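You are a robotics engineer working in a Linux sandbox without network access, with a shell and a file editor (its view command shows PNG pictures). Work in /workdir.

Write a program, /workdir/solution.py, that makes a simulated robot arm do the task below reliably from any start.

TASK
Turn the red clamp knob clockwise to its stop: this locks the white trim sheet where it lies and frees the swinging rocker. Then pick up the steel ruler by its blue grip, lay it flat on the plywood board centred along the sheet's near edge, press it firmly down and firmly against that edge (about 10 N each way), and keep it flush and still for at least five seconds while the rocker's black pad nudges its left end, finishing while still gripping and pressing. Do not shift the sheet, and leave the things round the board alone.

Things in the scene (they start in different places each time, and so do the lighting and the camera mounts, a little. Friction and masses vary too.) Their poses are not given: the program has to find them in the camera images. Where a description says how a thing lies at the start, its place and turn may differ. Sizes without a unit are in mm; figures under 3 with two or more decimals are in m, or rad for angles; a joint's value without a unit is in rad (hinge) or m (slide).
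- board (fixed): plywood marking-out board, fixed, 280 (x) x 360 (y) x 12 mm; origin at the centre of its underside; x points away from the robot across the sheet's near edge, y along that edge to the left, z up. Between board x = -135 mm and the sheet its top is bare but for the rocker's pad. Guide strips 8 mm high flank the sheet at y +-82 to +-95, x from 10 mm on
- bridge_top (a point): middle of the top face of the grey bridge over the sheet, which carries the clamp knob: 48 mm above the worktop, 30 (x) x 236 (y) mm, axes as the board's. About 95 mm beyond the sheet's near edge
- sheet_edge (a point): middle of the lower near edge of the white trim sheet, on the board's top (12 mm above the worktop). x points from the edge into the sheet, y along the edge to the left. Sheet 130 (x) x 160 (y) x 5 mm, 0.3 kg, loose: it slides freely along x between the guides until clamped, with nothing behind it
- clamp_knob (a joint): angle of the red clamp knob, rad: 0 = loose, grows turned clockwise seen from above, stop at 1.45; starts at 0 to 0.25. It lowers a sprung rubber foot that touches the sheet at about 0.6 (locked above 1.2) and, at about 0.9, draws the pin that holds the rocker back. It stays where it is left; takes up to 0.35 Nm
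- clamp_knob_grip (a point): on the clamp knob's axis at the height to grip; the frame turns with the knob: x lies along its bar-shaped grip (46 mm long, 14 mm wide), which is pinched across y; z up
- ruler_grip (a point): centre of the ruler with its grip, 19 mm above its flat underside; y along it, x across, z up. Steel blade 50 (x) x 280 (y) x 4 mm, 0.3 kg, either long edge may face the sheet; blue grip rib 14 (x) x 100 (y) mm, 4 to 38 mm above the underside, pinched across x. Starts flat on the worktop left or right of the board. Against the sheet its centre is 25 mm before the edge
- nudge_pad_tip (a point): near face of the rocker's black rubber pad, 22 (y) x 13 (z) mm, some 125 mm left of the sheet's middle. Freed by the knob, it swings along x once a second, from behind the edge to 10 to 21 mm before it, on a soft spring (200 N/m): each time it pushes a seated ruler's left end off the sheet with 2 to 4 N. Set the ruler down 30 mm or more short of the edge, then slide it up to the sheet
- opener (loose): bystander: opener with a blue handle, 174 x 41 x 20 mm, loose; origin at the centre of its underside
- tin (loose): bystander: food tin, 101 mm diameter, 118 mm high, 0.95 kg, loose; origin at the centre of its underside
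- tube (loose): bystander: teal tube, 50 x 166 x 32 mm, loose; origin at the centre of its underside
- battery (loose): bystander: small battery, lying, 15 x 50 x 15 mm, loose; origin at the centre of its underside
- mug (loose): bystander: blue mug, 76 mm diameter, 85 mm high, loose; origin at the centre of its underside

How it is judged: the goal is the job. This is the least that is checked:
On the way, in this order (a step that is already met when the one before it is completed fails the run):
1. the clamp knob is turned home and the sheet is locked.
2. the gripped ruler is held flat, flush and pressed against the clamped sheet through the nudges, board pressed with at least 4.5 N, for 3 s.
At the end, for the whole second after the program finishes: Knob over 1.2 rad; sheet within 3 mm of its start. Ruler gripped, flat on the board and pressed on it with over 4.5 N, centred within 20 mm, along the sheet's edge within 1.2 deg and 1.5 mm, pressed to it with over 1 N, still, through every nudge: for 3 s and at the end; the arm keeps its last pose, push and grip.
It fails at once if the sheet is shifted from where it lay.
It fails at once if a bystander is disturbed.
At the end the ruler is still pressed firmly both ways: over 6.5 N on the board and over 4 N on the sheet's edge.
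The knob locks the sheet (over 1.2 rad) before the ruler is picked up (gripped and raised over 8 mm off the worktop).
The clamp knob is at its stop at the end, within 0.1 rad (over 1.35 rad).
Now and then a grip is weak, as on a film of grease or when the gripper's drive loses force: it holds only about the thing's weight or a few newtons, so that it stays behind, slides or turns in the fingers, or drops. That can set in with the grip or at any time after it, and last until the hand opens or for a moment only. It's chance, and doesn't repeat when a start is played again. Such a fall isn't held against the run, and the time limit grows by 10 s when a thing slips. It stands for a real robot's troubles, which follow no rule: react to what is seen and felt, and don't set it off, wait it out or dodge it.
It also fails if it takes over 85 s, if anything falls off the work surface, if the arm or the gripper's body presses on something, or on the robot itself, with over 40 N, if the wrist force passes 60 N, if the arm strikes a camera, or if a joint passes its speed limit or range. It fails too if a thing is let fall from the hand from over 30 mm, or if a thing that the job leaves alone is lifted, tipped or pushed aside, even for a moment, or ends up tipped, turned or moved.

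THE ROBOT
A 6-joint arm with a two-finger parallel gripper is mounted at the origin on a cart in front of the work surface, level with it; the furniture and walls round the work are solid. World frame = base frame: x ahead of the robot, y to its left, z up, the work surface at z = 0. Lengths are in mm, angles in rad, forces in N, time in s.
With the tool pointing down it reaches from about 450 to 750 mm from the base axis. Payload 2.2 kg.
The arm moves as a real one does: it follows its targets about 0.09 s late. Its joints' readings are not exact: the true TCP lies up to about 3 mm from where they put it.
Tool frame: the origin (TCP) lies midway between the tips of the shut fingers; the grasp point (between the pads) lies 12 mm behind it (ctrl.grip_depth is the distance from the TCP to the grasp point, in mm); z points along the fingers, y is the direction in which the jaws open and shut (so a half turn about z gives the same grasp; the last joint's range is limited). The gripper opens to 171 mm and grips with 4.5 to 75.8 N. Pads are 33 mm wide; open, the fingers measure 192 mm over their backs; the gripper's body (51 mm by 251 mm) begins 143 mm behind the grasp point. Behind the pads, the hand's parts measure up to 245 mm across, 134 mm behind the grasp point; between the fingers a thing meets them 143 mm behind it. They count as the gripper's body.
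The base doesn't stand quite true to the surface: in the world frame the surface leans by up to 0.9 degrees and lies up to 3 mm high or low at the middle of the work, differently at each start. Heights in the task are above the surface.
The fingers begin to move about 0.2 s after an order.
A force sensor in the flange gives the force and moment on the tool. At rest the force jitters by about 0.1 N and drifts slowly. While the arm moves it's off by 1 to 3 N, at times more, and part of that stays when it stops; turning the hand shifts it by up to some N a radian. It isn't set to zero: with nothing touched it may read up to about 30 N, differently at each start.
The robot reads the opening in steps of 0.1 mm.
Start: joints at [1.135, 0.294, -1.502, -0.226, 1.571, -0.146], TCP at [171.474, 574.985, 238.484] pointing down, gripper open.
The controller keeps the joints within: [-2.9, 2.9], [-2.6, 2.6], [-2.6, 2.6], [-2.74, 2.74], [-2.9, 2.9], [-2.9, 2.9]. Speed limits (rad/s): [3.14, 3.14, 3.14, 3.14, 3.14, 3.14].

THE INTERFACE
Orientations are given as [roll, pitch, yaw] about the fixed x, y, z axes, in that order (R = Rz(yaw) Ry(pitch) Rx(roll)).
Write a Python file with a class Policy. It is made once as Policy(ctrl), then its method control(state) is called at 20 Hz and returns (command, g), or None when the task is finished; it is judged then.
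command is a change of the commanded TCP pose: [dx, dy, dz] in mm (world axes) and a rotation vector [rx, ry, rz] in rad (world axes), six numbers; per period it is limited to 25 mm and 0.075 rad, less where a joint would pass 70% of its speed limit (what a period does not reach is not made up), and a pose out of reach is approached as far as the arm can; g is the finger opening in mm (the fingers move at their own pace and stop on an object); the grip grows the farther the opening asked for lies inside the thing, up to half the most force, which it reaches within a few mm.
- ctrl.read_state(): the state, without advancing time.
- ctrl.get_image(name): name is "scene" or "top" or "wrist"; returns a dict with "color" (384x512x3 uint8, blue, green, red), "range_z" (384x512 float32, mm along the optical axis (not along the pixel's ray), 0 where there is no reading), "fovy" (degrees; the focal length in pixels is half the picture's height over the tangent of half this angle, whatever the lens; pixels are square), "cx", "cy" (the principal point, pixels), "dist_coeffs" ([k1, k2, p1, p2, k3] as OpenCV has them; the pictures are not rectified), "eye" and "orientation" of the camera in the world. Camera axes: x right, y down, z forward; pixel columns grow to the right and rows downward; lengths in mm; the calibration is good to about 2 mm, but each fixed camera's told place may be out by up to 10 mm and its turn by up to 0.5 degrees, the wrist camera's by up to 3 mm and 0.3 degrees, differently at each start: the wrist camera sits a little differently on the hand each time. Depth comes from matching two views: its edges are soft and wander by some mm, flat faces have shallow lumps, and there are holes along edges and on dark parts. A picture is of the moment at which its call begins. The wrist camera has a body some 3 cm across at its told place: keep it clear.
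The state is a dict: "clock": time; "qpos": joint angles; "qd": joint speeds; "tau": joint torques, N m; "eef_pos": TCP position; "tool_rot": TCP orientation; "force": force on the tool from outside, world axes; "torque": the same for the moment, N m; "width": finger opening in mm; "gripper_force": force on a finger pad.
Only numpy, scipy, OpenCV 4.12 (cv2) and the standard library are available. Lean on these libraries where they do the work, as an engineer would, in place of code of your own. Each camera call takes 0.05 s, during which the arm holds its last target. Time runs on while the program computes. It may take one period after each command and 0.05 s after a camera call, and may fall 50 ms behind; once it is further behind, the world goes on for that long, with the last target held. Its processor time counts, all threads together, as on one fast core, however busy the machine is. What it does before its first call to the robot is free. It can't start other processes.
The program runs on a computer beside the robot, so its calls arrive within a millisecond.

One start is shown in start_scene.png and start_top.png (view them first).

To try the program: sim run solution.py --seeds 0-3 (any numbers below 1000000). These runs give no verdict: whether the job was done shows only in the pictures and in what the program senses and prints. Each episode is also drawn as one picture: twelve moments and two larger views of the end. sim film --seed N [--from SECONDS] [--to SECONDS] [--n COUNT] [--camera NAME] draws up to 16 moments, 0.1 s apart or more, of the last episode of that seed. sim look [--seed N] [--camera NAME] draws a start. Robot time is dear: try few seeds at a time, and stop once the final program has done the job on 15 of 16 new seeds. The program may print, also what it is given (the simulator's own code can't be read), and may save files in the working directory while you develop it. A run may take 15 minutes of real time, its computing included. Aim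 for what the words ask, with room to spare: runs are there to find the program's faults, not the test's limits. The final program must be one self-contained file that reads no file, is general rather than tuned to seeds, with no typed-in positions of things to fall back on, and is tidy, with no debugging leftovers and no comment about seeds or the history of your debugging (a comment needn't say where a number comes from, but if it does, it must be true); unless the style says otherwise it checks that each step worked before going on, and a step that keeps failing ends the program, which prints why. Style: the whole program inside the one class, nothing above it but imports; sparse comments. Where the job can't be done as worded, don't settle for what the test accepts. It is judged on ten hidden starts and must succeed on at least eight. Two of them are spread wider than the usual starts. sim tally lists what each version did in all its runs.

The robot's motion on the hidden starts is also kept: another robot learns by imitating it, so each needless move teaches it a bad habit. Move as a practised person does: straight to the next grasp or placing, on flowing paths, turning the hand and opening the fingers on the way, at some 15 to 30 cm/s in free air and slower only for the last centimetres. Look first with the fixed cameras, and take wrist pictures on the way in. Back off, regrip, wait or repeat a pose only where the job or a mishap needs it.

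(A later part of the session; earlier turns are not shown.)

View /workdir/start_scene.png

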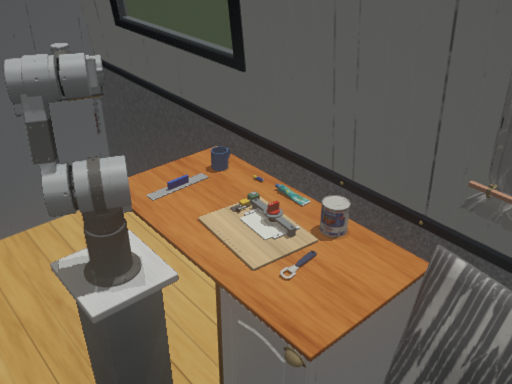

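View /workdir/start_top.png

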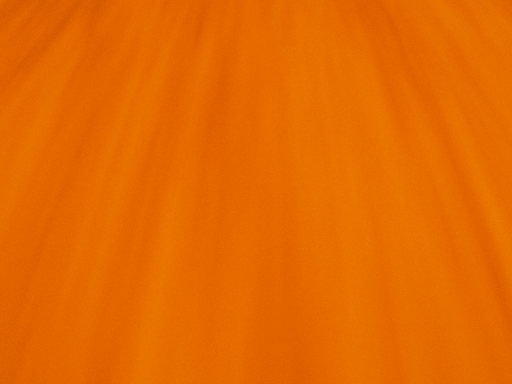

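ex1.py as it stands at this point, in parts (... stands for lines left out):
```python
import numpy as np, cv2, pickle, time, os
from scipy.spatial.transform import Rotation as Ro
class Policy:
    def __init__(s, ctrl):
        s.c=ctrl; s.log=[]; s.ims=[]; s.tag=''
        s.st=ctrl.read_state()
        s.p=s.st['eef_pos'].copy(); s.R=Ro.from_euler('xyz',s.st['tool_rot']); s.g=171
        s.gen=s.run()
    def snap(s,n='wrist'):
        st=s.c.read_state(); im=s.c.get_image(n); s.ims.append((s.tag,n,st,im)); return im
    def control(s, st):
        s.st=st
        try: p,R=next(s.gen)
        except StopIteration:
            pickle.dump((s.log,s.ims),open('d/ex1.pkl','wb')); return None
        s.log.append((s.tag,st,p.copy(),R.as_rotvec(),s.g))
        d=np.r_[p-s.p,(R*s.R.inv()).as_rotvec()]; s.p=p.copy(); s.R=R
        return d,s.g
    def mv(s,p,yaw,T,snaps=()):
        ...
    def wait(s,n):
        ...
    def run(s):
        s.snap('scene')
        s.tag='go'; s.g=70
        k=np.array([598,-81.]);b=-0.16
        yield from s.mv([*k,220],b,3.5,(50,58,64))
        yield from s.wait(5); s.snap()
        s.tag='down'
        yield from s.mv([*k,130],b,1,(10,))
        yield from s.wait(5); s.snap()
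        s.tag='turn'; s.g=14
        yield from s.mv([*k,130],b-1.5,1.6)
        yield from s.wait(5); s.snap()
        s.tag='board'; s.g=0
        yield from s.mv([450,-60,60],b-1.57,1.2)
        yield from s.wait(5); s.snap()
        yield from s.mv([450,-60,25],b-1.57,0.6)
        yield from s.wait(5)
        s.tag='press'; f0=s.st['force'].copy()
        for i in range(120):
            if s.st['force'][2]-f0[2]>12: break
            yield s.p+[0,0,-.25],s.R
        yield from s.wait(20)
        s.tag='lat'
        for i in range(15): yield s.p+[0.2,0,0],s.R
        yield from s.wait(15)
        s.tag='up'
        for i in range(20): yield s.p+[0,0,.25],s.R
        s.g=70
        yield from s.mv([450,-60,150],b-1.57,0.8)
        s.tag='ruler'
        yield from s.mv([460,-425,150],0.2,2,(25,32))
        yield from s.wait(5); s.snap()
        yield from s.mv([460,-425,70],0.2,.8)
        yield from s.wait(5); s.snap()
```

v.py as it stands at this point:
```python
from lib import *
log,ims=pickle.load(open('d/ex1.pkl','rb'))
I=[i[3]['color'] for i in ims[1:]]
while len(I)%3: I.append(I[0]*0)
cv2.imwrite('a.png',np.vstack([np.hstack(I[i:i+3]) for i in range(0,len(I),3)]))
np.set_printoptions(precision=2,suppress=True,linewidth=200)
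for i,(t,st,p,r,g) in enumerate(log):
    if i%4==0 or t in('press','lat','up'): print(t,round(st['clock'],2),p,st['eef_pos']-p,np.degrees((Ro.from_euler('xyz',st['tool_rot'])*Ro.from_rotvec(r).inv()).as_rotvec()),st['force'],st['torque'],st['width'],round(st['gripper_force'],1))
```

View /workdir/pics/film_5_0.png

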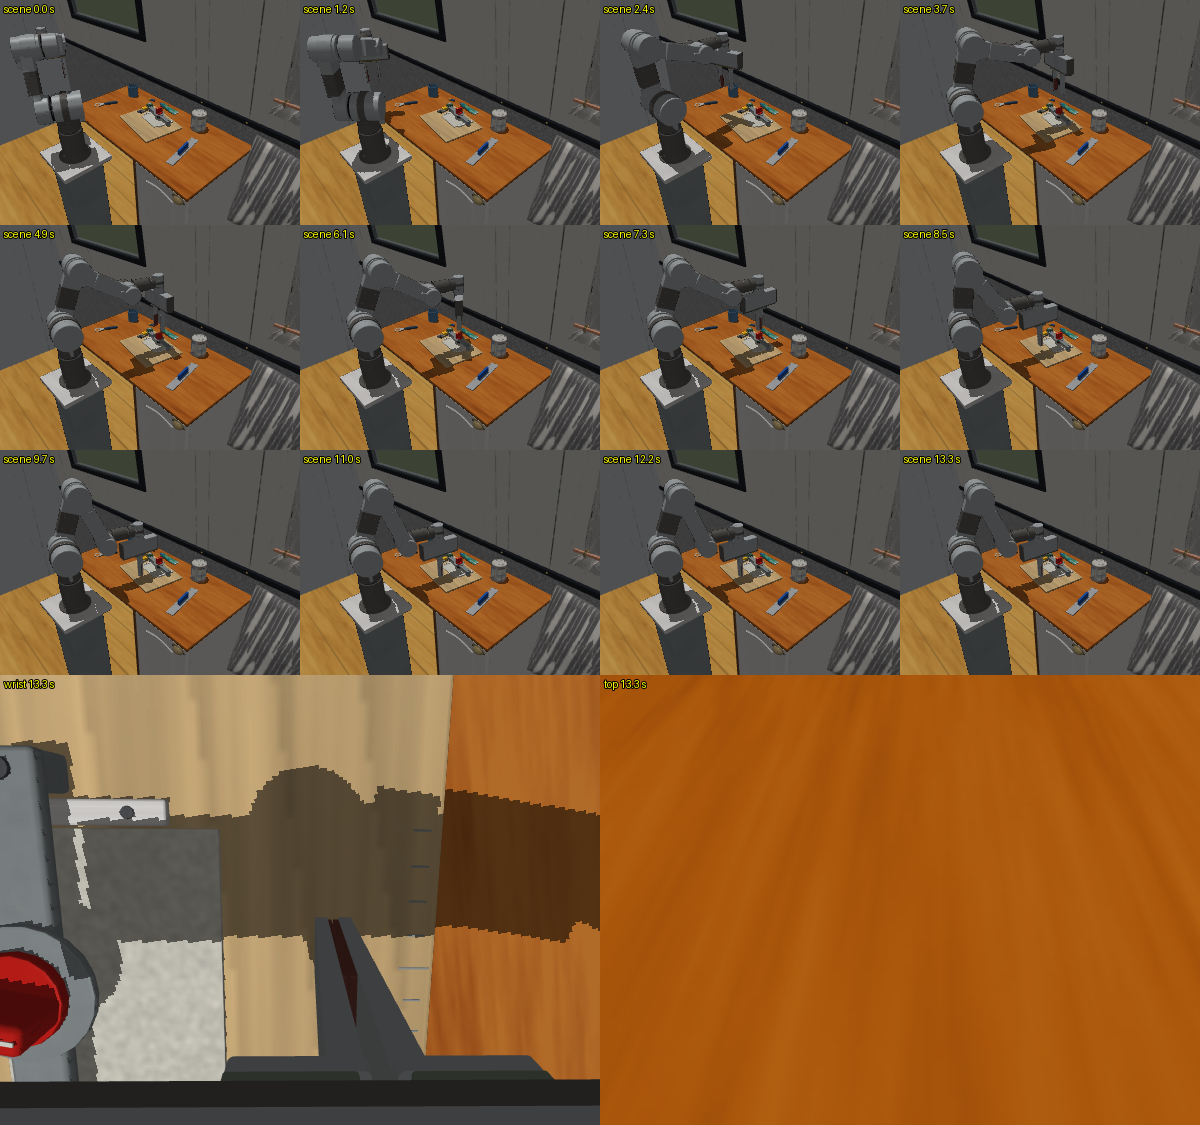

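```bash
cd /workdir; python3 - <<'E'
s=open('ex1.py').read()
s=s.replace("s.gen=s.run()","s.gen=s.run(); s.f=open('d/ex1.pkl','wb')")
s=s.replace("s.ims.append((s.tag,n,st,im));","pickle.dump(('im',s.tag,n,st,im),s.f);")
s=s.replace("pickle.dump((s.log,s.ims),open('d/ex1.pkl','wb')); return None","s.f.flush(); return None")
s=s.replace("s.log.append((s.tag,st,p.copy(),R.as_rotvec(),s.g))","pickle.dump(('st',s.tag,st,p.copy(),R.as_rotvec(),s.g),s.f); s.f.flush()")
s=s.replace("[450,-60,25]","[450,-60,19]")
s=s.replace("range(120)","range(160)").replace(">12: break",">3: break").replace("[0,0,-.25]","[0,0,-.1]")
s=s.replace("""        s.tag='lat'
        for i in range(15): yield s.p+[0.2,0,0],s.R""","""        for j in range(4):
            if s.st['force'][2]-f0[2]>20: break
            yield s.p+[0,0,-.05],s.R
            yield from s.wait(6)
        s.tag='lat'
        for i in range(15):
            if np.linalg.norm(s.st['force']-f0)>35: break
            yield s.p+[-0.05,0,0],s.R""")
s=s.replace("for i in range(20): yield s.p+[0,0,.25],s.R","for i in range(20): yield s.p+[0,0,.05],s.R")
open('ex1.py','w').write(s)
E
cat >> lib.py <<'E'
def load(fn):
    f=open(fn,'rb');log=[];ims=[]
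    while True:
        try: r=pickle.load(f)
        except Exception: break
        (log if r[0]=='st' else ims).append(r[1:])
    return log,ims
E
sim run ex1.py --seeds 0; sed -i "s/pickle.load(open('d\/ex1.pkl','rb'))/load('d\/ex1.pkl')/" v.py; python3 v.py
```

View /workdir/a.png

```text
seed 0: ran (22.35 s)
  peaks (forces smoothed over 0.04 s; joint_speed as a share of its limit): {'wrist_N': 15.12, 'joint_speed': 0.6}
seed 0 drawn, picture: /workdir/pics/film_6_0.png
1 run
go 0.0 [171.   573.   237.23] [-0.26  0.4   0.01] [-0.    0.    0.05] [  3.73   6.78 -11.34] [ 0.18 -0.22 -0.07] 171.457 0.0
go 0.25 [176.97 563.85 236.98] [-4.57  8.31  1.26] [ 0.17 -0.07  0.94] [  3.16   7.4  -11.39] [ 0.24 -0.18 -0.07] 171.457 0.0
go 0.45 [190.12 543.72 236.45] [-8.72 15.13  1.41] [ 0.21 -0.1   1.77] [  3.51   7.38 -11.08] [ 0.21 -0.17 -0.07] 151.492 0.0
go 0.65 [209.48 514.07 235.67] [-12.33  21.18   2.13] [ 0.27 -0.14  2.5 ] [  3.51   8.26 -11.02] [ 0.21 -0.19 -0.08] 126.082 0.0
go 0.85 [234.1  476.35 234.68] [-15.55  26.24   2.63] [ 0.28 -0.18  3.13] [  4.72   6.34 -11.2 ] [ 0.17 -0.23 -0.09] 100.79299999999999 0.0
go 1.05 [263.03 432.04 233.51] [-18.19  30.43   3.19] [ 0.31 -0.24  3.66] [  4.82   6.84 -11.57] [ 0.15 -0.23 -0.08] 75.38300000000001 0.0
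go 1.25 [295.31 382.61 232.21] [-20.25  33.64   3.61] [ 0.31 -0.31  4.01] [  5.14   6.3  -11.22] [ 0.13 -0.22 -0.07] 70.059 0.0
go 1.45 [329.98 329.51 230.81] [-21.74  35.92   3.93] [ 0.29 -0.38  4.3 ] [  5.83   5.1  -11.65] [ 0.1  -0.24 -0.08] 70.059 0.0
go 1.65 [366.08 274.21 229.36] [-22.52  37.27   4.28] [ 0.26 -0.46  4.45] [  7.1    6.62 -11.08] [ 0.09 -0.26 -0.09] 70.059 0.0
go 1.85 [402.66 218.18 227.88] [-22.76  37.63   4.4 ] [ 0.2  -0.51  4.48] [  8.19   4.77 -11.87] [ 0.04 -0.27 -0.08] 70.059 0.0
go 2.05 [438.77 162.88 226.42] [-23.06  36.74   4.09] [ 0.12 -0.51  4.39] [  8.88   3.9  -11.64] [-0.   -0.27 -0.08] 70.059 0.0
go 2.25 [473.44 109.79 225.03] [-22.02  35.19   4.06] [ 0.05 -0.51  4.19] [  8.29   3.36 -10.67] [-0.02 -0.28 -0.07] 70.059 0.0
go 2.45 [505.71  60.35 223.72] [-20.53  32.62   3.75] [-0.02 -0.46  3.91] [  8.23   3.52 -11.71] [-0.03 -0.27 -0.07] 70.059 0.0
go 2.7 [534.64  16.04 222.56] [-18.49  30.24   3.36] [ 0.01 -0.42  3.53] [  8.16   2.5  -12.02] [-0.11 -0.22 -0.08] 70.059 0.0
go 2.9 [559.27 -21.67 221.56] [-15.11  25.44   3.06] [-0.08 -0.43  2.99] [  9.52   0.73 -11.2 ] [-0.08 -0.28 -0.07] 70.059 0.0
go 3.15 [578.63 -51.33 220.78] [-11.97  21.44   2.36] [-0.01 -0.35  2.38] [  8.6    2.14 -12.  ] [ 0.01 -0.2  -0.07] 70.059 0.0
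go 3.4 [591.77 -71.46 220.25] [-5.77 10.45  1.21] [-0.11 -0.27  1.16] [  8.46  -1.55 -11.45] [-0.31 -0.25 -0.08] 70.059 0.0
go 3.6 [597.74 -80.6  220.01] [-2.19  6.69  2.02] [-0.11 -0.38  0.63] [  8.65  -0.24 -11.97] [-0.16 -0.28 -0.07] 70.059 0.0
go 3.8 [598. -81. 220.] [0.43 1.87 0.78] [-0.07 -0.25  0.02] [  8.83   0.06 -11.74] [-0.11 -0.24 -0.07] 70.059 0.0
down 4.05 [598.   -81.   217.48] [0.61 1.9  3.59] [-0.09 -0.28  0.02] [  8.48   0.59 -11.48] [-0.07 -0.24 -0.07] 70.059 0.0
down 4.25 [598.   -81.   200.56] [ 2.2   1.38 16.03] [-0.18 -0.6   0.02] [ 9.49 -0.24 -9.45] [-0.11 -0.28 -0.08] 70.059 0.0
down 4.45 [598. -81. 175.] [ 0.57  1.82 17.86] [-0.08 -0.26  0.01] [  9.19   0.36 -11.55] [-0.11 -0.24 -0.08] 70.059 0.0
down 4.7 [598.   -81.   149.44] [ 2.3   1.18 19.43] [-0.18 -0.56  0.  ] [ 8.99 -0.32 -9.41] [-0.11 -0.3  -0.07] 70.059 0.0
down 4.9 [598.   -81.   132.52] [0.16 1.73 9.97] [-0.07 -0.17 -0.  ] [  9.06  -0.05 -11.67] [-0.1  -0.24 -0.07] 70.059 0.0
down 5.1 [598. -81. 130.] [0.1  1.8  0.75] [-0.06 -0.16  0.  ] [  8.41   0.09 -12.26] [-0.1  -0.23 -0.07] 70.059 0.0
turn 5.3 [598. -81. 130.] [0.81 1.56 1.11] [-0.1  -0.29  0.25] [  8.99   0.36 -12.02] [-0.1  -0.23 -0.08] 70.059 0.0
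turn 5.55 [598. -81. 130.] [0.94 1.54 1.38] [-0.12 -0.32  3.97] [  8.86   0.23 -10.64] [-0.1  -0.23 -0.06] 70.059 0.0
turn 5.75 [598. -81. 130.] [0.92 1.29 1.42] [-0.17 -0.31  7.35] [  8.9   -0.95 -11.12] [-0.11 -0.23 -0.07] 50.094 0.0
turn 5.95 [598. -81. 130.] [0.83 0.96 1.43] [-0.24 -0.28  9.44] [  9.1   -2.19 -11.08] [-0.16 -0.2  -0.07] 24.684 0.0
turn 6.15 [598. -81. 130.] [0.53 0.92 1.33] [-0.28 -0.19 10.25] [  7.49  -3.23 -10.98] [-0.16 -0.14 -0.06] 14.157 0.0
turn 6.35 [598. -81. 130.] [0.69 0.94 1.76] [-0.33 -0.15  9.78] [  5.83  -4.96 -10.77] [-0.18 -0.1  -0.06] 14.036 0.0
turn 6.55 [598. -81. 130.] [0.71 0.94 1.87] [-0.34 -0.09  7.99] [  3.65  -6.04 -11.63] [-0.18 -0.03 -0.05] 14.036 0.0
turn 6.75 [598. -81. 130.] [0.73 0.92 1.87] [-0.33 -0.03  4.91] [  3.21  -5.81 -11.04] [-0.16  0.02 -0.05] 14.036 0.0
turn 6.95 [598. -81. 130.] [0.73 0.94 1.86] [-0.33 -0.01  0.79] [  2.11  -6.   -10.92] [-0.17  0.03 -0.05] 14.036 0.0
turn 7.15 [598. -81. 130.] [0.72 1.25 1.54] [-0.31  0.04 -0.02] [  2.05  -5.89 -11.53] [-0.16  0.03 -0.04] 14.036 0.0
board 7.4 [587.04 -79.44 124.81] [10.68  0.03  5.89] [-0.33  0.02  0.24] [  3.67  -6.55 -10.34] [-0.22 -0.1  -0.04] 14.036 0.0
board 7.6 [559.63 -75.56 111.85] [20.03 -0.63  9.95] [-0.31  0.1   0.56] [  3.48  -6.03 -11.44] [-0.17 -0.06 -0.04] 2.178 0.0
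board 7.8 [524.  -70.5  95. ] [24.75 -1.28 12.74] [-0.32  0.05  0.7 ] [  2.96  -5.69 -11.08] [-0.18  0.   -0.04] 0.484 0.0
board 8.0 [488.37 -65.44  78.15] [24.09 -1.28 12.81] [-0.33  0.01  0.68] [  1.59  -5.91 -11.17] [-0.14  0.04 -0.05] 0.484 0.0
board 8.2 [460.96 -61.56  65.19] [18.1  -0.47 10.2 ] [-0.34 -0.01  0.52] [  1.26  -5.64 -11.12] [-0.16  0.07 -0.04] 0.484 0.0
board 8.4 [450. -60.  60.] [6.49 1.15 4.71] [-0.33  0.02  0.2 ] [  1.16  -5.9  -11.37] [-0.14  0.11 -0.04] 0.484 0.0
board 8.6 [450. -60.  60.] [1.91 1.47 2.47] [-0.35 -0.04  0.03] [  2.47  -6.34 -11.51] [-0.17  0.02 -0.05] 0.484 0.0
board 8.85 [450.   -60.    53.59] [1.93 1.29 8.38] [-0.36 -0.07  0.01] [  1.8   -5.67 -11.23] [-0.14  0.05 -0.03] 0.484 0.0
board 9.05 [450.   -60.    34.42] [ 1.8   1.31 15.06] [-0.35 -0.05  0.01] [  1.21  -6.51 -11.22] [-0.15  0.06 -0.05] 0.484 0.0
board 9.25 [450.   -60.    19.81] [0.67 1.53 8.82] [-0.28  0.17 -0.01] [  2.07  -6.03 -11.3 ] [-0.15  0.02 -0.05] 0.484 0.0
board 9.45 [450. -60.  19.] [-0.21  1.81 -0.09] [-0.23  0.31 -0.02] [  1.52  -6.01 -12.28] [-0.14  0.05 -0.06] 0.484 0.0
press 9.6 [450.  -60.   18.9] [1.06 1.47 1.45] [-0.31  0.08 -0.  ] [  2.    -6.14 -11.26] [-0.15  0.05 -0.04] 0.484 0.0
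press 9.65 [450.  -60.   18.8] [1.25 1.33 1.84] [-0.33  0.04 -0.01] [  1.83  -6.8  -10.97] [-0.19  0.03 -0.05] 0.484 0.0
press 9.7 [450.  -60.   18.7] [1.21 1.36 1.9 ] [-0.32  0.04 -0.01] [  1.88  -6.54 -11.28] [-0.17  0.03 -0.05] 0.484 0.0
press 9.75 [450.  -60.   18.6] [1.07 1.4  1.92] [-0.32  0.05 -0.01] [  1.5   -6.67 -11.6 ] [-0.17  0.05 -0.04] 0.484 0.0
press 9.8 [450.  -60.   18.5] [1.22 1.35 2.15] [-0.33  0.02 -0.01] [  1.94  -6.23 -11.53] [-0.18  0.03 -0.05] 0.484 0.0
press 9.85 [450.  -60.   18.4] [1.35 1.3  2.34] [-0.34 -0.   -0.01] [  2.3   -6.23 -10.79] [-0.17  0.02 -0.05] 0.484 0.0
press 9.9 [450.  -60.   18.3] [1.34 1.32 2.32] [-0.34 -0.   -0.  ] [  1.86  -6.18 -11.12] [-0.18  0.02 -0.05] 0.484 0.0
press 9.95 [450.  -60.   18.2] [1.2  1.34 2.16] [-0.33  0.02 -0.01] [  1.98  -6.34 -10.86] [-0.17  0.02 -0.06] 0.484 0.0
press 10.0 [450.  -60.   18.1] [1.03 1.42 1.97] [-0.32  0.05 -0.01] [  1.87  -6.56 -11.28] [-0.18  0.05 -0.05] 0.484 0.0
press 10.05 [450. -60.  18.] [0.94 1.43 1.83] [-0.32  0.06 -0.01] [  1.56  -6.17 -11.46] [-0.17  0.05 -0.05] 0.484 0.0
press 10.1 [450.  -60.   17.9] [0.88 1.45 1.74] [-0.31  0.07 -0.01] [  1.84  -6.12 -10.94] [-0.16  0.02 -0.04] 0.484 0.0
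press 10.15 [450.  -60.   17.8] [0.85 1.45 1.69] [-0.31  0.08 -0.01] [  2.15  -5.83 -11.19] [-0.15  0.03 -0.04] 0.484 0.0
press 10.2 [450.  -60.   17.7] [0.81 1.52 1.62] [-0.31  0.09 -0.  ] [  1.96  -6.12 -11.22] [-0.17  0.04 -0.03] 0.484 0.0
press 10.25 [450.  -60.   17.6] [0.8  1.48 1.6 ] [-0.31  0.09 -0.01] [  1.74  -6.08 -10.92] [-0.17  0.02 -0.04] 0.484 0.0
press 10.3 [450.  -60.   17.5] [0.78 1.49 1.58] [-0.31  0.09 -0.  ] [  2.18  -6.34 -10.99] [-0.18  0.02 -0.05] 0.484 0.0
press 10.35 [450.  -60.   17.4] [0.76 1.49 1.56] [-0.31  0.1  -0.01] [  2.09  -6.32 -11.21] [-0.17  0.03 -0.05] 0.484 0.0
press 10.4 [450.  -60.   17.3] [0.76 1.5  1.54] [-0.3   0.1  -0.01] [  1.97  -5.96 -11.15] [-0.16  0.03 -0.04] 0.484 0.0
press 10.45 [450.  -60.   17.2] [0.76 1.5  1.53] [-0.3   0.1  -0.01] [  2.02  -5.82 -11.35] [-0.15  0.02 -0.05] 0.484 0.0
press 10.5 [450.  -60.   17.1] [0.78 1.52 1.54] [-0.3   0.1  -0.01] [  2.14  -5.74 -11.01] [-0.15  0.03 -0.04] 0.484 0.0
press 10.55 [450. -60.  17.] [0.74 1.51 1.51] [-0.3   0.1  -0.01] [  2.15  -5.72 -11.15] [-0.16  0.03 -0.05] 0.484 0.0
press 10.6 [450.  -60.   16.9] [0.71 1.52 1.49] [-0.3   0.1  -0.01] [  2.41  -5.84 -10.76] [-0.16  0.03 -0.04] 0.484 0.0
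press 10.65 [450.  -60.   16.8] [0.71 1.5  1.5 ] [-0.3   0.1  -0.01] [  2.25  -5.9  -10.89] [-0.15  0.02 -0.04] 0.484 0.0
press 10.7 [450.  -60.   16.7] [0.78 1.51 1.55] [-0.3   0.09 -0.01] [  2.39  -5.88 -11.06] [-0.16  0.02 -0.05] 0.484 0.0
press 10.75 [450.  -60.   16.6] [0.72 1.52 1.52] [-0.3   0.1  -0.01] [  1.67  -5.79 -11.04] [-0.16  0.03 -0.05] 0.484 0.0
press 10.8 [450.  -60.   16.5] [0.75 1.51 1.51] [-0.3   0.1  -0.01] [  1.93  -5.91 -11.12] [-0.16  0.02 -0.04] 0.484 0.0
press 10.85 [450.  -60.   16.4] [0.74 1.48 1.5 ] [-0.31  0.1  -0.01] [  1.91  -5.82 -11.02] [-0.15  0.03 -0.05] 0.484 0.0
press 10.9 [450.  -60.   16.3] [0.72 1.54 1.49] [-0.3  0.1 -0. ] [  2.12  -5.69 -10.72] [-0.15  0.03 -0.04] 0.484 0.0
press 10.95 [450.  -60.   16.2] [0.72 1.51 1.51] [-0.3   0.1  -0.01] [  2.04  -5.81 -11.07] [-0.15  0.04 -0.04] 0.484 0.0
press 11.0 [450.  -60.   16.1] [0.73 1.5  1.51] [-0.3   0.1  -0.01] [  2.38  -5.74 -11.5 ] [-0.15  0.01 -0.04] 0.484 0.0
press 11.05 [450. -60.  16.] [0.73 1.54 1.5 ] [-0.3   0.1  -0.01] [  2.14  -5.81 -11.19] [-0.16  0.02 -0.04] 0.484 0.0
press 11.1 [450.  -60.   15.9] [0.74 1.53 1.52] [-0.3   0.1  -0.01] [  1.97  -6.28 -11.24] [-0.16  0.03 -0.04] 0.484 0.0
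press 11.15 [450.  -60.   15.8] [0.72 1.5  1.5 ] [-0.3   0.1  -0.01] [  1.8   -5.92 -11.62] [-0.15  0.04 -0.04] 0.484 0.0
press 11.2 [450.  -60.   15.7] [0.7  1.53 1.47] [-0.3   0.11 -0.01] [  1.94  -5.91 -11.43] [-0.15  0.04 -0.04] 0.484 0.0
press 11.25 [450.  -60.   15.6] [0.7  1.53 1.49] [-0.3   0.1  -0.01] [  1.77  -6.12 -11.52] [-0.16  0.04 -0.04] 0.484 0.0
press 11.3 [450.  -60.   15.5] [0.71 1.52 1.5 ] [-0.3   0.1  -0.01] [  1.65  -6.08 -11.34] [-0.16  0.05 -0.04] 0.484 0.0
press 11.35 [450.  -60.   15.4] [0.71 1.52 1.48] [-0.3   0.11 -0.01] [  1.5   -5.93 -11.58] [-0.16  0.04 -0.04] 0.484 0.0
press 11.4 [450.  -60.   15.3] [0.75 1.55 1.52] [-0.3  0.1 -0. ] [  1.47  -6.08 -11.14] [-0.15  0.05 -0.04] 0.484 0.0
press 11.45 [450.  -60.   15.2] [0.73 1.58 1.5 ] [-0.3  0.1 -0. ] [  1.5   -5.89 -11.57] [-0.16  0.04 -0.05] 0.484 0.0
press 11.5 [450.  -60.   15.1] [0.74 1.58 1.5 ] [-0.3  0.1 -0. ] [  1.53  -5.78 -11.8 ] [-0.14  0.04 -0.05] 0.484 0.0
press 11.55 [450. -60.  15.] [0.7  1.58 1.49] [-0.3   0.1  -0.01] [  2.01  -5.57 -11.39] [-0.14  0.05 -0.05] 0.484 0.0
press 11.6 [450.  -60.   14.9] [0.71 1.59 1.49] [-0.3  0.1  0. ] [  1.57  -5.88 -11.42] [-0.16  0.04 -0.04] 0.484 0.0
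press 11.65 [450.  -60.   14.8] [0.76 1.61 1.51] [-0.3  0.1  0. ] [  1.68  -5.62 -11.15] [-0.15  0.04 -0.05] 0.484 0.0
press 11.7 [450.  -60.   14.7] [0.79 1.55 1.56] [-0.31  0.09 -0.  ] [  1.82  -6.   -11.66] [-0.15  0.03 -0.04] 0.484 0.0
press 11.75 [450.  -60.   14.6] [0.75 1.58 1.52] [-0.3  0.1 -0. ] [  1.99  -6.26 -11.31] [-0.15  0.02 -0.04] 0.484 0.0
press 11.8 [450.  -60.   14.5] [0.73 1.62 1.5 ] [-0.3  0.1  0. ] [  1.73  -5.66 -10.14] [-0.1   0.19 -0.03] 0.484 0.5
press 11.85 [450.  -60.   14.5] [0.78 1.6  1.51] [-0.31  0.09  0.01] [-0.51 -5.49 -7.47] [ 0.05  0.72 -0.01] 0.484 1.9
press 11.9 [450.  -60.   14.5] [0.79 1.56 1.48] [-0.31  0.08  0.01] [-1.88 -5.01 -4.87] [0.21 1.22 0.  ] 0.484 3.4
press 11.95 [450.  -60.   14.5] [0.79 1.59 1.48] [-0.32  0.08  0.02] [-2.63 -4.84 -3.86] [0.28 1.43 0.01] 0.484 4.0
press 12.0 [450.  -60.   14.5] [0.78 1.58 1.46] [-0.32  0.08  0.02] [-2.68 -4.77 -3.56] [0.26 1.41 0.01] 0.484 3.9
press 12.05 [450.  -60.   14.5] [0.77 1.59 1.45] [-0.32  0.08  0.02] [-2.94 -4.86 -3.75] [0.25 1.42 0.02] 0.484 3.9
press 12.1 [450.  -60.   14.5] [0.77 1.58 1.46] [-0.32  0.08  0.02] [-2.76 -5.1  -3.93] [0.24 1.42 0.01] 0.484 3.9
press 12.15 [450.  -60.   14.5] [0.79 1.57 1.47] [-0.32  0.08  0.02] [-2.64 -4.87 -3.7 ] [0.25 1.43 0.01] 0.484 3.9
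press 12.2 [450.  -60.   14.5] [0.78 1.59 1.46] [-0.32  0.08  0.02] [-2.5  -4.83 -3.62] [0.24 1.42 0.01] 0.484 3.9
press 12.25 [450.  -60.   14.5] [0.77 1.57 1.46] [-0.32  0.08  0.02] [-2.51 -4.82 -3.71] [0.25 1.42 0.02] 0.484 3.9
press 12.3 [450.  -60.   14.5] [0.79 1.58 1.48] [-0.32  0.08  0.02] [-2.82 -4.74 -3.91] [0.23 1.42 0.  ] 0.484 3.9
press 12.35 [450.  -60.   14.5] [0.77 1.55 1.47] [-0.32  0.08  0.02] [-2.48 -4.99 -3.86] [0.24 1.42 0.01] 0.484 3.9
press 12.4 [450.  -60.   14.5] [0.79 1.59 1.47] [-0.32  0.08  0.02] [-2.76 -4.8  -3.54] [0.25 1.43 0.02] 0.484 3.9
press 12.45 [450.  -60.   14.5] [0.76 1.55 1.46] [-0.32  0.08  0.02] [-2.75 -4.99 -3.62] [0.25 1.42 0.01] 0.484 3.9
press 12.5 [450.  -60.   14.5] [0.78 1.57 1.46] [-0.32  0.08  0.02] [-2.45 -4.95 -3.48] [0.23 1.42 0.02] 0.484 3.9
press 12.55 [450.  -60.   14.5] [0.78 1.59 1.46] [-0.32  0.08  0.02] [-2.64 -4.97 -3.6 ] [0.25 1.42 0.02] 0.484 3.9
press 12.6 [450.  -60.   14.5] [0.76 1.56 1.45] [-0.32  0.08  0.02] [-2.28 -5.01 -3.64] [0.24 1.41 0.02] 0.484 3.9
press 12.65 [450.  -60.   14.5] [0.76 1.55 1.46] [-0.32  0.08  0.02] [-2.54 -4.86 -3.57] [0.24 1.42 0.01] 0.484 3.9
press 12.7 [450.  -60.   14.5] [0.76 1.61 1.45] [-0.32  0.08  0.02] [-2.47 -4.68 -3.82] [0.24 1.42 0.01] 0.484 3.9
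press 12.75 [450.  -60.   14.5] [0.8  1.55 1.48] [-0.32  0.07  0.02] [-2.85 -4.97 -3.58] [0.25 1.41 0.01] 0.484 3.9
press 12.8 [450.  -60.   14.5] [0.76 1.62 1.45] [-0.32  0.08  0.02] [-2.67 -4.69 -3.54] [0.25 1.42 0.01] 0.484 3.9
press 12.85 [450.   -60.    14.45] [0.78 1.59 1.52] [-0.32  0.08  0.02] [-2.8  -4.92 -3.69] [0.24 1.41 0.  ] 0.484 3.9
press 12.9 [450.   -60.    14.45] [0.77 1.55 1.5 ] [-0.32  0.08  0.02] [-2.58 -4.59 -3.5 ] [0.25 1.42 0.01] 0.484 3.9
press 12.95 [450.   -60.    14.45] [0.78 1.57 1.51] [-0.32  0.08  0.02] [-3.08 -4.78 -3.71] [0.26 1.47 0.02] 0.484 4.0
press 13.0 [450.   -60.    14.45] [0.74 1.57 1.49] [-0.32  0.08  0.02] [-3.21 -4.74 -2.99] [0.3  1.61 0.02] 0.484 4.3
press 13.05 [450.   -60.    14.45] [0.77 1.56 1.5 ] [-0.33  0.08  0.02] [-3.42 -4.72 -2.67] [0.31 1.63 0.02] 0.484 4.4
press 13.1 [450.   -60.    14.45] [0.8  1.56 1.53] [-0.32  0.07  0.02] [-3.36 -4.67 -3.01] [0.31 1.64 0.02] 0.484 4.4
press 13.15 [450.   -60.    14.45] [0.76 1.55 1.48] [-0.32  0.08  0.02] [-3.16 -4.78 -2.69] [0.31 1.64 0.03] 0.484 4.4
press 13.2 [450.  -60.   14.4] [0.79 1.58 1.55] [-0.32  0.07  0.03] [-3.27 -4.58 -2.52] [0.31 1.65 0.01] 0.484 4.4
press 13.25 [450.  -60.   14.4] [0.77 1.55 1.54] [-0.33  0.08  0.02] [-3.41 -4.73 -2.52] [0.31 1.65 0.02] 0.484 4.4
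press 13.3 [450.  -60.   14.4] [0.77 1.57 1.55] [-0.33  0.08  0.02] [-3.96 -4.83 -2.42] [0.35 1.79 0.03] 0.484 4.7
press 13.35 [450.  -60.   14.4] [0.8  1.56 1.57] [-0.33  0.07  0.03] [-4.19 -4.57 -1.21] [0.38 1.87 0.03] 0.484 5.0
press 13.4 [450.  -60.   14.4] [0.76 1.6  1.52] [-0.32  0.07  0.02] [-4.29 -4.56 -1.39] [0.37 1.84 0.03] 0.484 5.0
press 13.45 [450.  -60.   14.4] [0.76 1.57 1.55] [-0.33  0.07  0.02] [-4.34 -4.51 -1.36] [0.37 1.84 0.03] 0.484 5.0
press 13.5 [450.  -60.   14.4] [0.79 1.57 1.56] [-0.33  0.07  0.02] [-4.06 -4.6  -1.5 ] [0.37 1.84 0.02] 0.484 5.0
press 13.55 [450.   -60.    14.35] [0.79 1.55 1.6 ] [-0.33  0.07  0.02] [-4.15 -4.59 -1.5 ] [0.38 1.84 0.02] 0.484 5.0
press 13.6 [450.   -60.    14.35] [0.79 1.58 1.6 ] [-0.33  0.07  0.03] [-4.36 -4.68 -1.37] [0.37 1.84 0.01] 0.484 5.0
press 13.65 [450.   -60.    14.35] [0.75 1.57 1.57] [-0.33  0.07  0.03] [-4.66 -4.18 -0.81] [0.4  1.98 0.03] 0.484 5.3
press 13.7 [450.   -60.    14.35] [0.82 1.55 1.61] [-0.33  0.06  0.03] [-4.98 -4.3  -0.05] [0.45 2.13 0.03] 0.484 5.7
press 13.75 [450.   -60.    14.35] [0.77 1.55 1.6 ] [-0.33  0.07  0.03] [-5.57 -4.34  0.16] [0.46 2.16 0.03] 0.484 5.8
press 13.8 [450.   -60.    14.35] [0.79 1.58 1.6 ] [-0.33  0.06  0.03] [-5.46 -4.4   0.08] [0.46 2.15 0.03] 0.484 5.8
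press 13.85 [450.   -60.    14.35] [0.78 1.58 1.6 ] [-0.33  0.07  0.03] [-5.16 -4.29 -0.  ] [0.47 2.14 0.03] 0.484 5.8
press 13.9 [450.  -60.   14.3] [0.8  1.59 1.64] [-0.33  0.07  0.03] [-5.3  -4.39  0.22] [0.47 2.15 0.03] 0.484 5.8
press 13.95 [450.  -60.   14.3] [0.78 1.54 1.64] [-0.33  0.07  0.03] [-5.43 -4.15  0.12] [0.46 2.16 0.03] 0.484 5.8
press 14.0 [450.  -60.   14.3] [0.78 1.58 1.63] [-0.33  0.07  0.03] [-5.45 -4.11  0.73] [0.49 2.28 0.03] 0.484 6.1
press 14.05 [450.  -60.   14.3] [0.79 1.59 1.63] [-0.33  0.06  0.03] [-6.2  -3.98  1.2 ] [0.52 2.34 0.03] 0.484 6.3
press 14.1 [450.  -60.   14.3] [0.78 1.55 1.64] [-0.33  0.06  0.03] [-6.06 -4.04  1.57] [0.52 2.35 0.04] 0.484 6.3
press 14.15 [450.  -60.   14.3] [0.77 1.56 1.62] [-0.33  0.06  0.03] [-5.99 -3.9   1.28] [0.52 2.34 0.04] 0.484 6.3
press 14.2 [450.  -60.   14.3] [0.75 1.57 1.61] [-0.33  0.06  0.03] [-5.66 -4.02  1.16] [0.51 2.34 0.04] 0.484 6.3
lat 14.25 [449.95 -60.    14.3 ] [0.83 1.56 1.63] [-0.33  0.06  0.03] [-5.99 -4.11  1.48] [0.52 2.34 0.05] 0.484 6.3
lat 14.3 [449.9 -60.   14.3] [0.91 1.55 1.64] [-0.33  0.06  0.02] [-5.72 -3.99  1.26] [0.51 2.34 0.04] 0.484 6.3
lat 14.35 [449.85 -60.    14.3 ] [0.92 1.59 1.62] [-0.33  0.06  0.03] [-5.66 -4.34  1.16] [0.5  2.28 0.04] 0.484 6.2
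lat 14.4 [449.8 -60.   14.3] [0.97 1.6  1.63] [-0.33  0.06  0.03] [-4.93 -4.41  0.25] [0.45 2.12 0.03] 0.484 5.9
lat 14.45 [449.75 -60.    14.3 ] [1.03 1.58 1.63] [-0.33  0.05  0.03] [-4.83 -4.62 -0.07] [0.41 1.99 0.03] 0.484 5.6
lat 14.5 [449.7 -60.   14.3] [1.08 1.56 1.64] [-0.34  0.05  0.03] [-4.21 -4.42 -0.68] [0.37 1.84 0.03] 0.484 5.4
lat 14.55 [449.65 -60.    14.3 ] [1.16 1.58 1.67] [-0.34  0.04  0.03] [-3.91 -4.72 -1.07] [0.33 1.72 0.01] 0.484 5.1
lat 14.6 [449.6 -60.   14.3] [1.18 1.57 1.65] [-0.33  0.04  0.02] [-3.17 -4.56 -1.52] [0.29 1.58 0.01] 0.484 4.8
lat 14.65 [449.55 -60.    14.3 ] [1.21 1.54 1.66] [-0.34  0.04  0.02] [-2.86 -5.07 -2.35] [0.25 1.46 0.01] 0.484 4.6
lat 14.7 [449.5 -60.   14.3] [1.27 1.59 1.65] [-0.33  0.03  0.02] [-2.23 -5.34 -2.51] [0.21 1.31 0.01] 0.484 4.3
lat 14.75 [449.45 -60.    14.3 ] [1.33 1.55 1.67] [-0.34  0.03  0.01] [-2.1  -5.4  -3.28] [0.17 1.19 0.  ] 0.484 4.1
lat 14.8 [449.4 -60.   14.3] [1.37 1.55 1.66] [-0.34  0.03  0.01] [-1.58 -5.51 -3.95] [0.13 1.06 0.  ] 0.484 3.8
lat 14.85 [449.35 -60.    14.3 ] [1.44 1.59 1.68] [-0.34  0.02  0.02] [-1.02 -5.74 -4.19] [ 0.09  0.93 -0.01] 0.484 3.6
lat 14.9 [449.3 -60.   14.3] [1.45 1.59 1.68] [-0.34  0.02  0.01] [-0.79 -5.72 -4.72] [ 0.05  0.8  -0.01] 0.484 3.3
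lat 14.95 [449.25 -60.    14.3 ] [1.52 1.59 1.68] [-0.34  0.01  0.01] [-0.24 -5.7  -5.5 ] [ 0.03  0.69 -0.02] 0.484 3.1
lat 15.0 [449.25 -60.    14.3 ] [1.52 1.59 1.68] [-0.34  0.01  0.01] [ 0.17 -5.85 -5.87] [-0.01  0.57 -0.02] 0.484 2.9
lat 15.05 [449.25 -60.    14.3 ] [1.5  1.6  1.68] [-0.34  0.01  0.01] [ 0.81 -6.03 -5.98] [-0.05  0.45 -0.03] 0.484 2.7
lat 15.1 [449.25 -60.    14.3 ] [1.5  1.59 1.67] [-0.34  0.    0.01] [ 1.08 -5.75 -6.31] [-0.06  0.39 -0.02] 0.484 2.5
lat 15.15 [449.25 -60.    14.3 ] [1.49 1.58 1.66] [-0.34  0.01  0.01] [ 0.44 -5.98 -6.49] [-0.06  0.4  -0.03] 0.484 2.5
lat 15.2 [449.25 -60.    14.3 ] [1.44 1.59 1.64] [-0.34  0.01  0.01] [ 0.55 -6.21 -6.38] [-0.07  0.39 -0.02] 0.484 2.5
lat 15.25 [449.25 -60.    14.3 ] [1.49 1.59 1.68] [-0.34  0.    0.01] [ 0.8  -5.84 -6.12] [-0.06  0.4  -0.03] 0.484 2.5
lat 15.3 [449.25 -60.    14.3 ] [1.51 1.61 1.69] [-0.34  0.    0.01] [ 0.97 -6.01 -6.47] [-0.07  0.4  -0.04] 0.484 2.5
lat 15.35 [449.25 -60.    14.3 ] [1.46 1.61 1.64] [-0.34  0.01  0.01] [ 0.76 -6.2  -6.1 ] [-0.06  0.4  -0.03] 0.484 2.5
lat 15.4 [449.25 -60.    14.3 ] [1.48 1.55 1.69] [-0.34  0.01  0.  ] [ 0.75 -5.95 -6.44] [-0.07  0.39 -0.04] 0.484 2.5
lat 15.45 [449.25 -60.    14.3 ] [1.46 1.59 1.64] [-0.34  0.01  0.01] [ 1.   -5.85 -6.34] [-0.07  0.4  -0.03] 0.484 2.5
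lat 15.5 [449.25 -60.    14.3 ] [1.5  1.58 1.67] [-0.34  0.01  0.  ] [ 1.02 -6.22 -6.56] [-0.07  0.4  -0.03] 0.484 2.5
lat 15.55 [449.25 -60.    14.3 ] [1.53 1.57 1.71] [-0.34 -0.    0.01] [ 0.81 -6.26 -6.6 ] [-0.06  0.4  -0.02] 0.484 2.5
lat 15.6 [449.25 -60.    14.3 ] [1.48 1.58 1.67] [-0.34  0.    0.  ] [ 0.66 -6.46 -6.16] [-0.07  0.4  -0.04] 0.484 2.5
lat 15.65 [449.25 -60.    14.3 ] [1.48 1.55 1.68] [-0.35  0.01  0.01] [ 0.95 -6.2  -6.4 ] [-0.07  0.4  -0.03] 0.484 2.5
lat 15.7 [449.25 -60.    14.3 ] [1.48 1.56 1.67] [-0.34  0.01  0.01] [ 0.64 -6.01 -6.26] [-0.07  0.41 -0.03] 0.484 2.5
up 15.75 [449.25 -60.    14.35] [1.5  1.58 1.64] [-0.34  0.    0.01] [ 0.95 -6.17 -6.64] [-0.07  0.4  -0.02] 0.484 2.5
up 15.8 [449.25 -60.    14.4 ] [1.52 1.59 1.61] [-0.34 -0.    0.01] [ 0.7  -5.97 -6.51] [-0.05  0.39 -0.03] 0.484 2.5
up 15.85 [449.25 -60.    14.45] [1.48 1.58 1.51] [-0.34  0.01  0.  ] [ 0.8 -5.8 -6.2] [-0.06  0.4  -0.03] 0.484 2.5
up 15.9 [449.25 -60.    14.5 ] [1.51 1.58 1.48] [-0.34  0.    0.  ] [ 0.95 -6.06 -6.5 ] [-0.06  0.39 -0.02] 0.484 2.5
up 15.95 [449.25 -60.    14.55] [1.54 1.56 1.45] [-0.34 -0.    0.01] [ 0.9  -5.8  -6.33] [-0.07  0.4  -0.03] 0.484 2.5
up 16.0 [449.25 -60.    14.6 ] [1.53 1.57 1.41] [-0.34 -0.    0.01] [ 1.06 -5.98 -6.37] [-0.07  0.4  -0.03] 0.484 2.5
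up 16.05 [449.25 -60.    14.65] [1.51 1.57 1.34] [-0.34  0.    0.01] [ 0.94 -6.06 -7.25] [-0.1   0.29 -0.02] 0.484 2.2
up 16.1 [449.25 -60.    14.7 ] [1.5  1.56 1.32] [-0.34  0.   -0.  ] [ 2.59 -6.14 -8.67] [-0.18 -0.01 -0.05] 0.484 1.3
up 16.15 [449.25 -60.    14.75] [1.45 1.59 1.28] [-0.33  0.02 -0.  ] [  3.12  -6.59 -10.48] [-0.25 -0.26 -0.05] 0.484 0.5
up 16.2 [449.25 -60.    14.8 ] [1.31 1.67 1.21] [-0.32  0.04 -0.  ] [  3.24  -6.68 -10.41] [-0.27 -0.28 -0.06] 0.484 0.6
up 16.25 [449.25 -60.    14.85] [1.2  1.69 1.2 ] [-0.32  0.05  0.01] [  3.21  -6.55 -10.13] [-0.26 -0.29 -0.07] 0.484 0.6
up 16.3 [449.25 -60.    14.9 ] [1.   1.76 1.11] [-0.31  0.08  0.01] [  3.12  -6.64 -10.44] [-0.25 -0.25 -0.06] 0.484 0.5
up 16.35 [449.25 -60.    14.95] [0.87 1.8  1.08] [-0.3   0.09  0.02] [  2.61  -6.29 -10.09] [-0.24 -0.21 -0.06] 0.484 0.5
up 16.4 [449.25 -60.    15.  ] [0.73 1.83 1.  ] [-0.29  0.11  0.01] [  2.24  -6.38 -10.51] [-0.2  -0.19 -0.06] 0.484 0.4
up 16.45 [449.25 -60.    15.05] [0.66 1.87 0.97] [-0.29  0.11  0.02] [  2.54  -6.06 -10.78] [-0.16 -0.16 -0.06] 0.484 0.4
up 16.5 [449.25 -60.    15.1 ] [0.57 1.84 0.93] [-0.29  0.12  0.01] [  2.68  -5.82 -11.03] [-0.14 -0.15 -0.05] 0.484 0.3
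up 16.55 [449.25 -60.    15.15] [0.5  1.84 0.89] [-0.28  0.14  0.01] [  2.37  -5.51 -10.88] [-0.14 -0.1  -0.04] 0.484 0.2
up 16.6 [449.25 -60.    15.2 ] [0.39 1.82 0.83] [-0.28  0.15  0.01] [  2.38  -5.93 -10.86] [-0.13 -0.06 -0.05] 0.484 0.1
up 16.65 [449.25 -60.    15.25] [0.33 1.8  0.8 ] [-0.28  0.16  0.01] [  2.09  -5.73 -11.29] [-0.14 -0.01 -0.04] 0.484 0.0
up 16.7 [449.25 -60.    15.3 ] [0.27 1.72 0.79] [-0.29  0.16  0.  ] [  1.93  -5.82 -11.57] [-0.15  0.03 -0.03] 0.484 0.0
up 16.75 [449.26 -60.    16.81] [ 0.29  1.72 -0.67] [-0.29  0.16  0.  ] [  1.74  -5.49 -11.54] [-0.15  0.02 -0.03] 0.484 0.0
up 16.8 [449.28 -60.    21.09] [ 0.24  1.76 -4.87] [-0.28  0.16  0.  ] [  2.5   -5.81 -11.35] [-0.16 -0.01 -0.04] 0.484 0.0
up 16.85 [449.32 -60.    27.73] [ -0.53   1.86 -11.29] [-0.25  0.28 -0.01] [  2.42  -5.8  -11.57] [-0.17 -0.04 -0.03] 0.484 0.0
up 16.9 [449.37 -60.    36.35] [ -2.25   2.35 -18.62] [-0.16  0.53 -0.02] [  2.87  -6.11 -13.32] [-0.19  0.02 -0.04] 0.484 0.0
up 16.95 [449.42 -60.    46.54] [ -3.49   2.78 -24.73] [-0.1   0.71 -0.02] [  1.39  -6.47 -14.18] [-0.15  0.07 -0.04] 0.484 0.0
up 17.0 [449.49 -60.    57.92] [ -3.57   2.74 -28.86] [-0.1   0.72 -0.02] [  1.62  -6.25 -13.1 ] [-0.17  0.03 -0.04] 3.267 0.0
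up 17.05 [449.56 -60.    70.09] [ -3.07   2.61 -31.41] [-0.12  0.64 -0.02] [  2.48  -6.37 -12.32] [-0.16  0.01 -0.04] 8.349 0.0
up 17.1 [449.62 -60.    82.65] [ -2.57   2.43 -32.8 ] [-0.16  0.55 -0.01] [  2.76  -5.87 -12.22] [-0.16  0.01 -0.05] 14.278 0.0
up 17.15 [449.69 -60.    95.21] [ -2.09   2.29 -33.14] [-0.18  0.45 -0.01] [  1.33  -5.61 -11.66] [-0.16  0.03 -0.04] 20.448999999999998 0.0
up 17.2 [449.76 -60.   107.38] [ -1.74   2.15 -32.51] [-0.21  0.37 -0.01] [  2.19  -6.81 -12.07] [-0.16  0.03 -0.06] 26.741 0.0
up 17.25 [449.83 -60.   118.76] [ -1.31   2.02 -30.81] [-0.25  0.28 -0.01] [  1.49  -5.97 -11.41] [-0.16  0.03 -0.05] 33.033 0.0
up 17.3 [449.88 -60.   128.95] [ -0.93   1.89 -28.12] [-0.28  0.19 -0.  ] [  0.89  -5.61 -11.27] [-0.15  0.03 -0.04] 39.446000000000005 0.0
up 17.35 [449.93 -60.   137.57] [ -0.59   1.79 -24.47] [-0.3   0.11 -0.  ] [  2.05  -6.05 -11.31] [-0.16  0.03 -0.04] 45.738 0.0
up 17.4 [449.97 -60.   144.21] [ -0.26   1.67 -19.82] [-0.32  0.03 -0.  ] [  1.02  -5.91 -11.02] [-0.15  0.04 -0.04] 52.03 0.0
up 17.45 [449.99 -60.   148.49] [  0.01   1.53 -14.21] [-0.35 -0.03 -0.01] [  1.26  -6.32 -11.2 ] [-0.17  0.06 -0.06] 58.443000000000005 0.0
up 17.5 [450. -60. 150.] [ 0.32  1.45 -7.61] [-0.37 -0.09 -0.  ] [  1.79  -5.87 -10.52] [-0.16  0.05 -0.04] 64.735 0.0
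ruler 17.65 [450.16 -65.85 150.  ] [0.61 7.1  2.52] [-0.37 -0.15 -1.59] [  2.13  -5.39 -10.92] [-0.09  0.01 -0.07] 69.81700000000001 0.0
ruler 17.85 [450.81 -89.62 150.  ] [-1.93 19.66 -0.64] [-0.22  0.32 -4.93] [  2.8   -4.24 -12.26] [-0.06  0.01 -0.04] 69.938 0.0
ruler 18.05 [ 451.85 -127.63  150.  ] [-2.36 28.6  -0.85] [-0.22  0.32 -7.63] [  2.74  -5.02 -11.14] [-0.11 -0.01 -0.04] 70.059 0.0
ruler 18.25 [ 453.16 -175.49  150.  ] [-2.45 34.66 -0.92] [-0.2   0.25 -9.48] [  4.    -5.7  -12.16] [-0.14 -0.07 -0.05] 70.059 0.0
ruler 18.45 [ 454.63 -228.82  150.  ] [-2.1  37.68 -0.84] [ -0.18   0.11 -10.47] [  5.65  -3.97 -11.4 ] [-0.15 -0.12 -0.06] 70.059 0.0
ruler 18.65 [ 456.12 -283.25  150.  ] [-2.12 38.09 -1.23] [ -0.08   0.07 -10.6 ] [  7.06  -2.34 -12.43] [-0.17 -0.16 -0.06] 70.059 0.0
ruler 18.9 [ 457.52 -334.4   150.  ] [-1.75 35.38 -2.56] [ 0.2   0.06 -9.14] [ 10.14   4.39 -12.46] [ 0.41 -0.36 -0.07] 70.059 0.0
ruler 19.1 [ 458.71 -377.88  150.  ] [-1.89 30.33 -2.14] [ 0.14  0.02 -8.26] [  8.38  -0.13 -11.09] [-0.14 -0.24 -0.07] 70.059 0.0
ruler 19.35 [ 459.57 -409.32  150.  ] [-1.51 23.59 -3.4 ] [ 0.39  0.04 -5.54] [  9.12   2.51 -13.12] [ 0.07 -0.31 -0.07] 70.059 0.0
ruler 19.55 [ 459.98 -424.33  150.  ] [-1.71 11.21 -3.65] [ 0.38  0.04 -2.54] [  8.38   1.63 -12.11] [-0.13 -0.26 -0.07] 70.059 0.0
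ruler 19.75 [ 460. -425.  150.] [-1.35  3.24 -3.31] [ 0.36  0.01 -0.16] [  7.94   2.39 -11.9 ] [-0.06 -0.24 -0.07] 70.059 0.0
ruler 20.0 [ 460.   -425.    146.56] [0.18 2.06 3.5 ] [ 0.1  -0.24 -0.01] [  8.64   3.01 -11.13] [-0.02 -0.28 -0.08] 70.059 0.0
ruler 20.2 [ 460.   -425.    124.69] [ 2.11 -0.15 20.27] [-0.31 -0.58  0.  ] [ 8.82  2.02 -9.13] [-0.06 -0.29 -0.07] 70.059 0.0
ruler 20.4 [ 460.   -425.     95.31] [ 0.68  1.52 20.32] [ 0.01 -0.31 -0.  ] [  8.41   2.54 -10.6 ] [-0.03 -0.27 -0.08] 70.059 0.0
ruler 20.6 [ 460.   -425.     73.44] [ 0.19  2.1  12.83] [ 0.12 -0.22 -0.01] [  9.21   2.32 -11.55] [-0.03 -0.27 -0.09] 70.059 0.0
ruler 20.8 [ 460. -425.   70.] [-0.23  2.6  -0.01] [ 0.21 -0.15 -0.01] [  8.21   2.44 -12.37] [-0.04 -0.25 -0.08] 70.059 0.0
```

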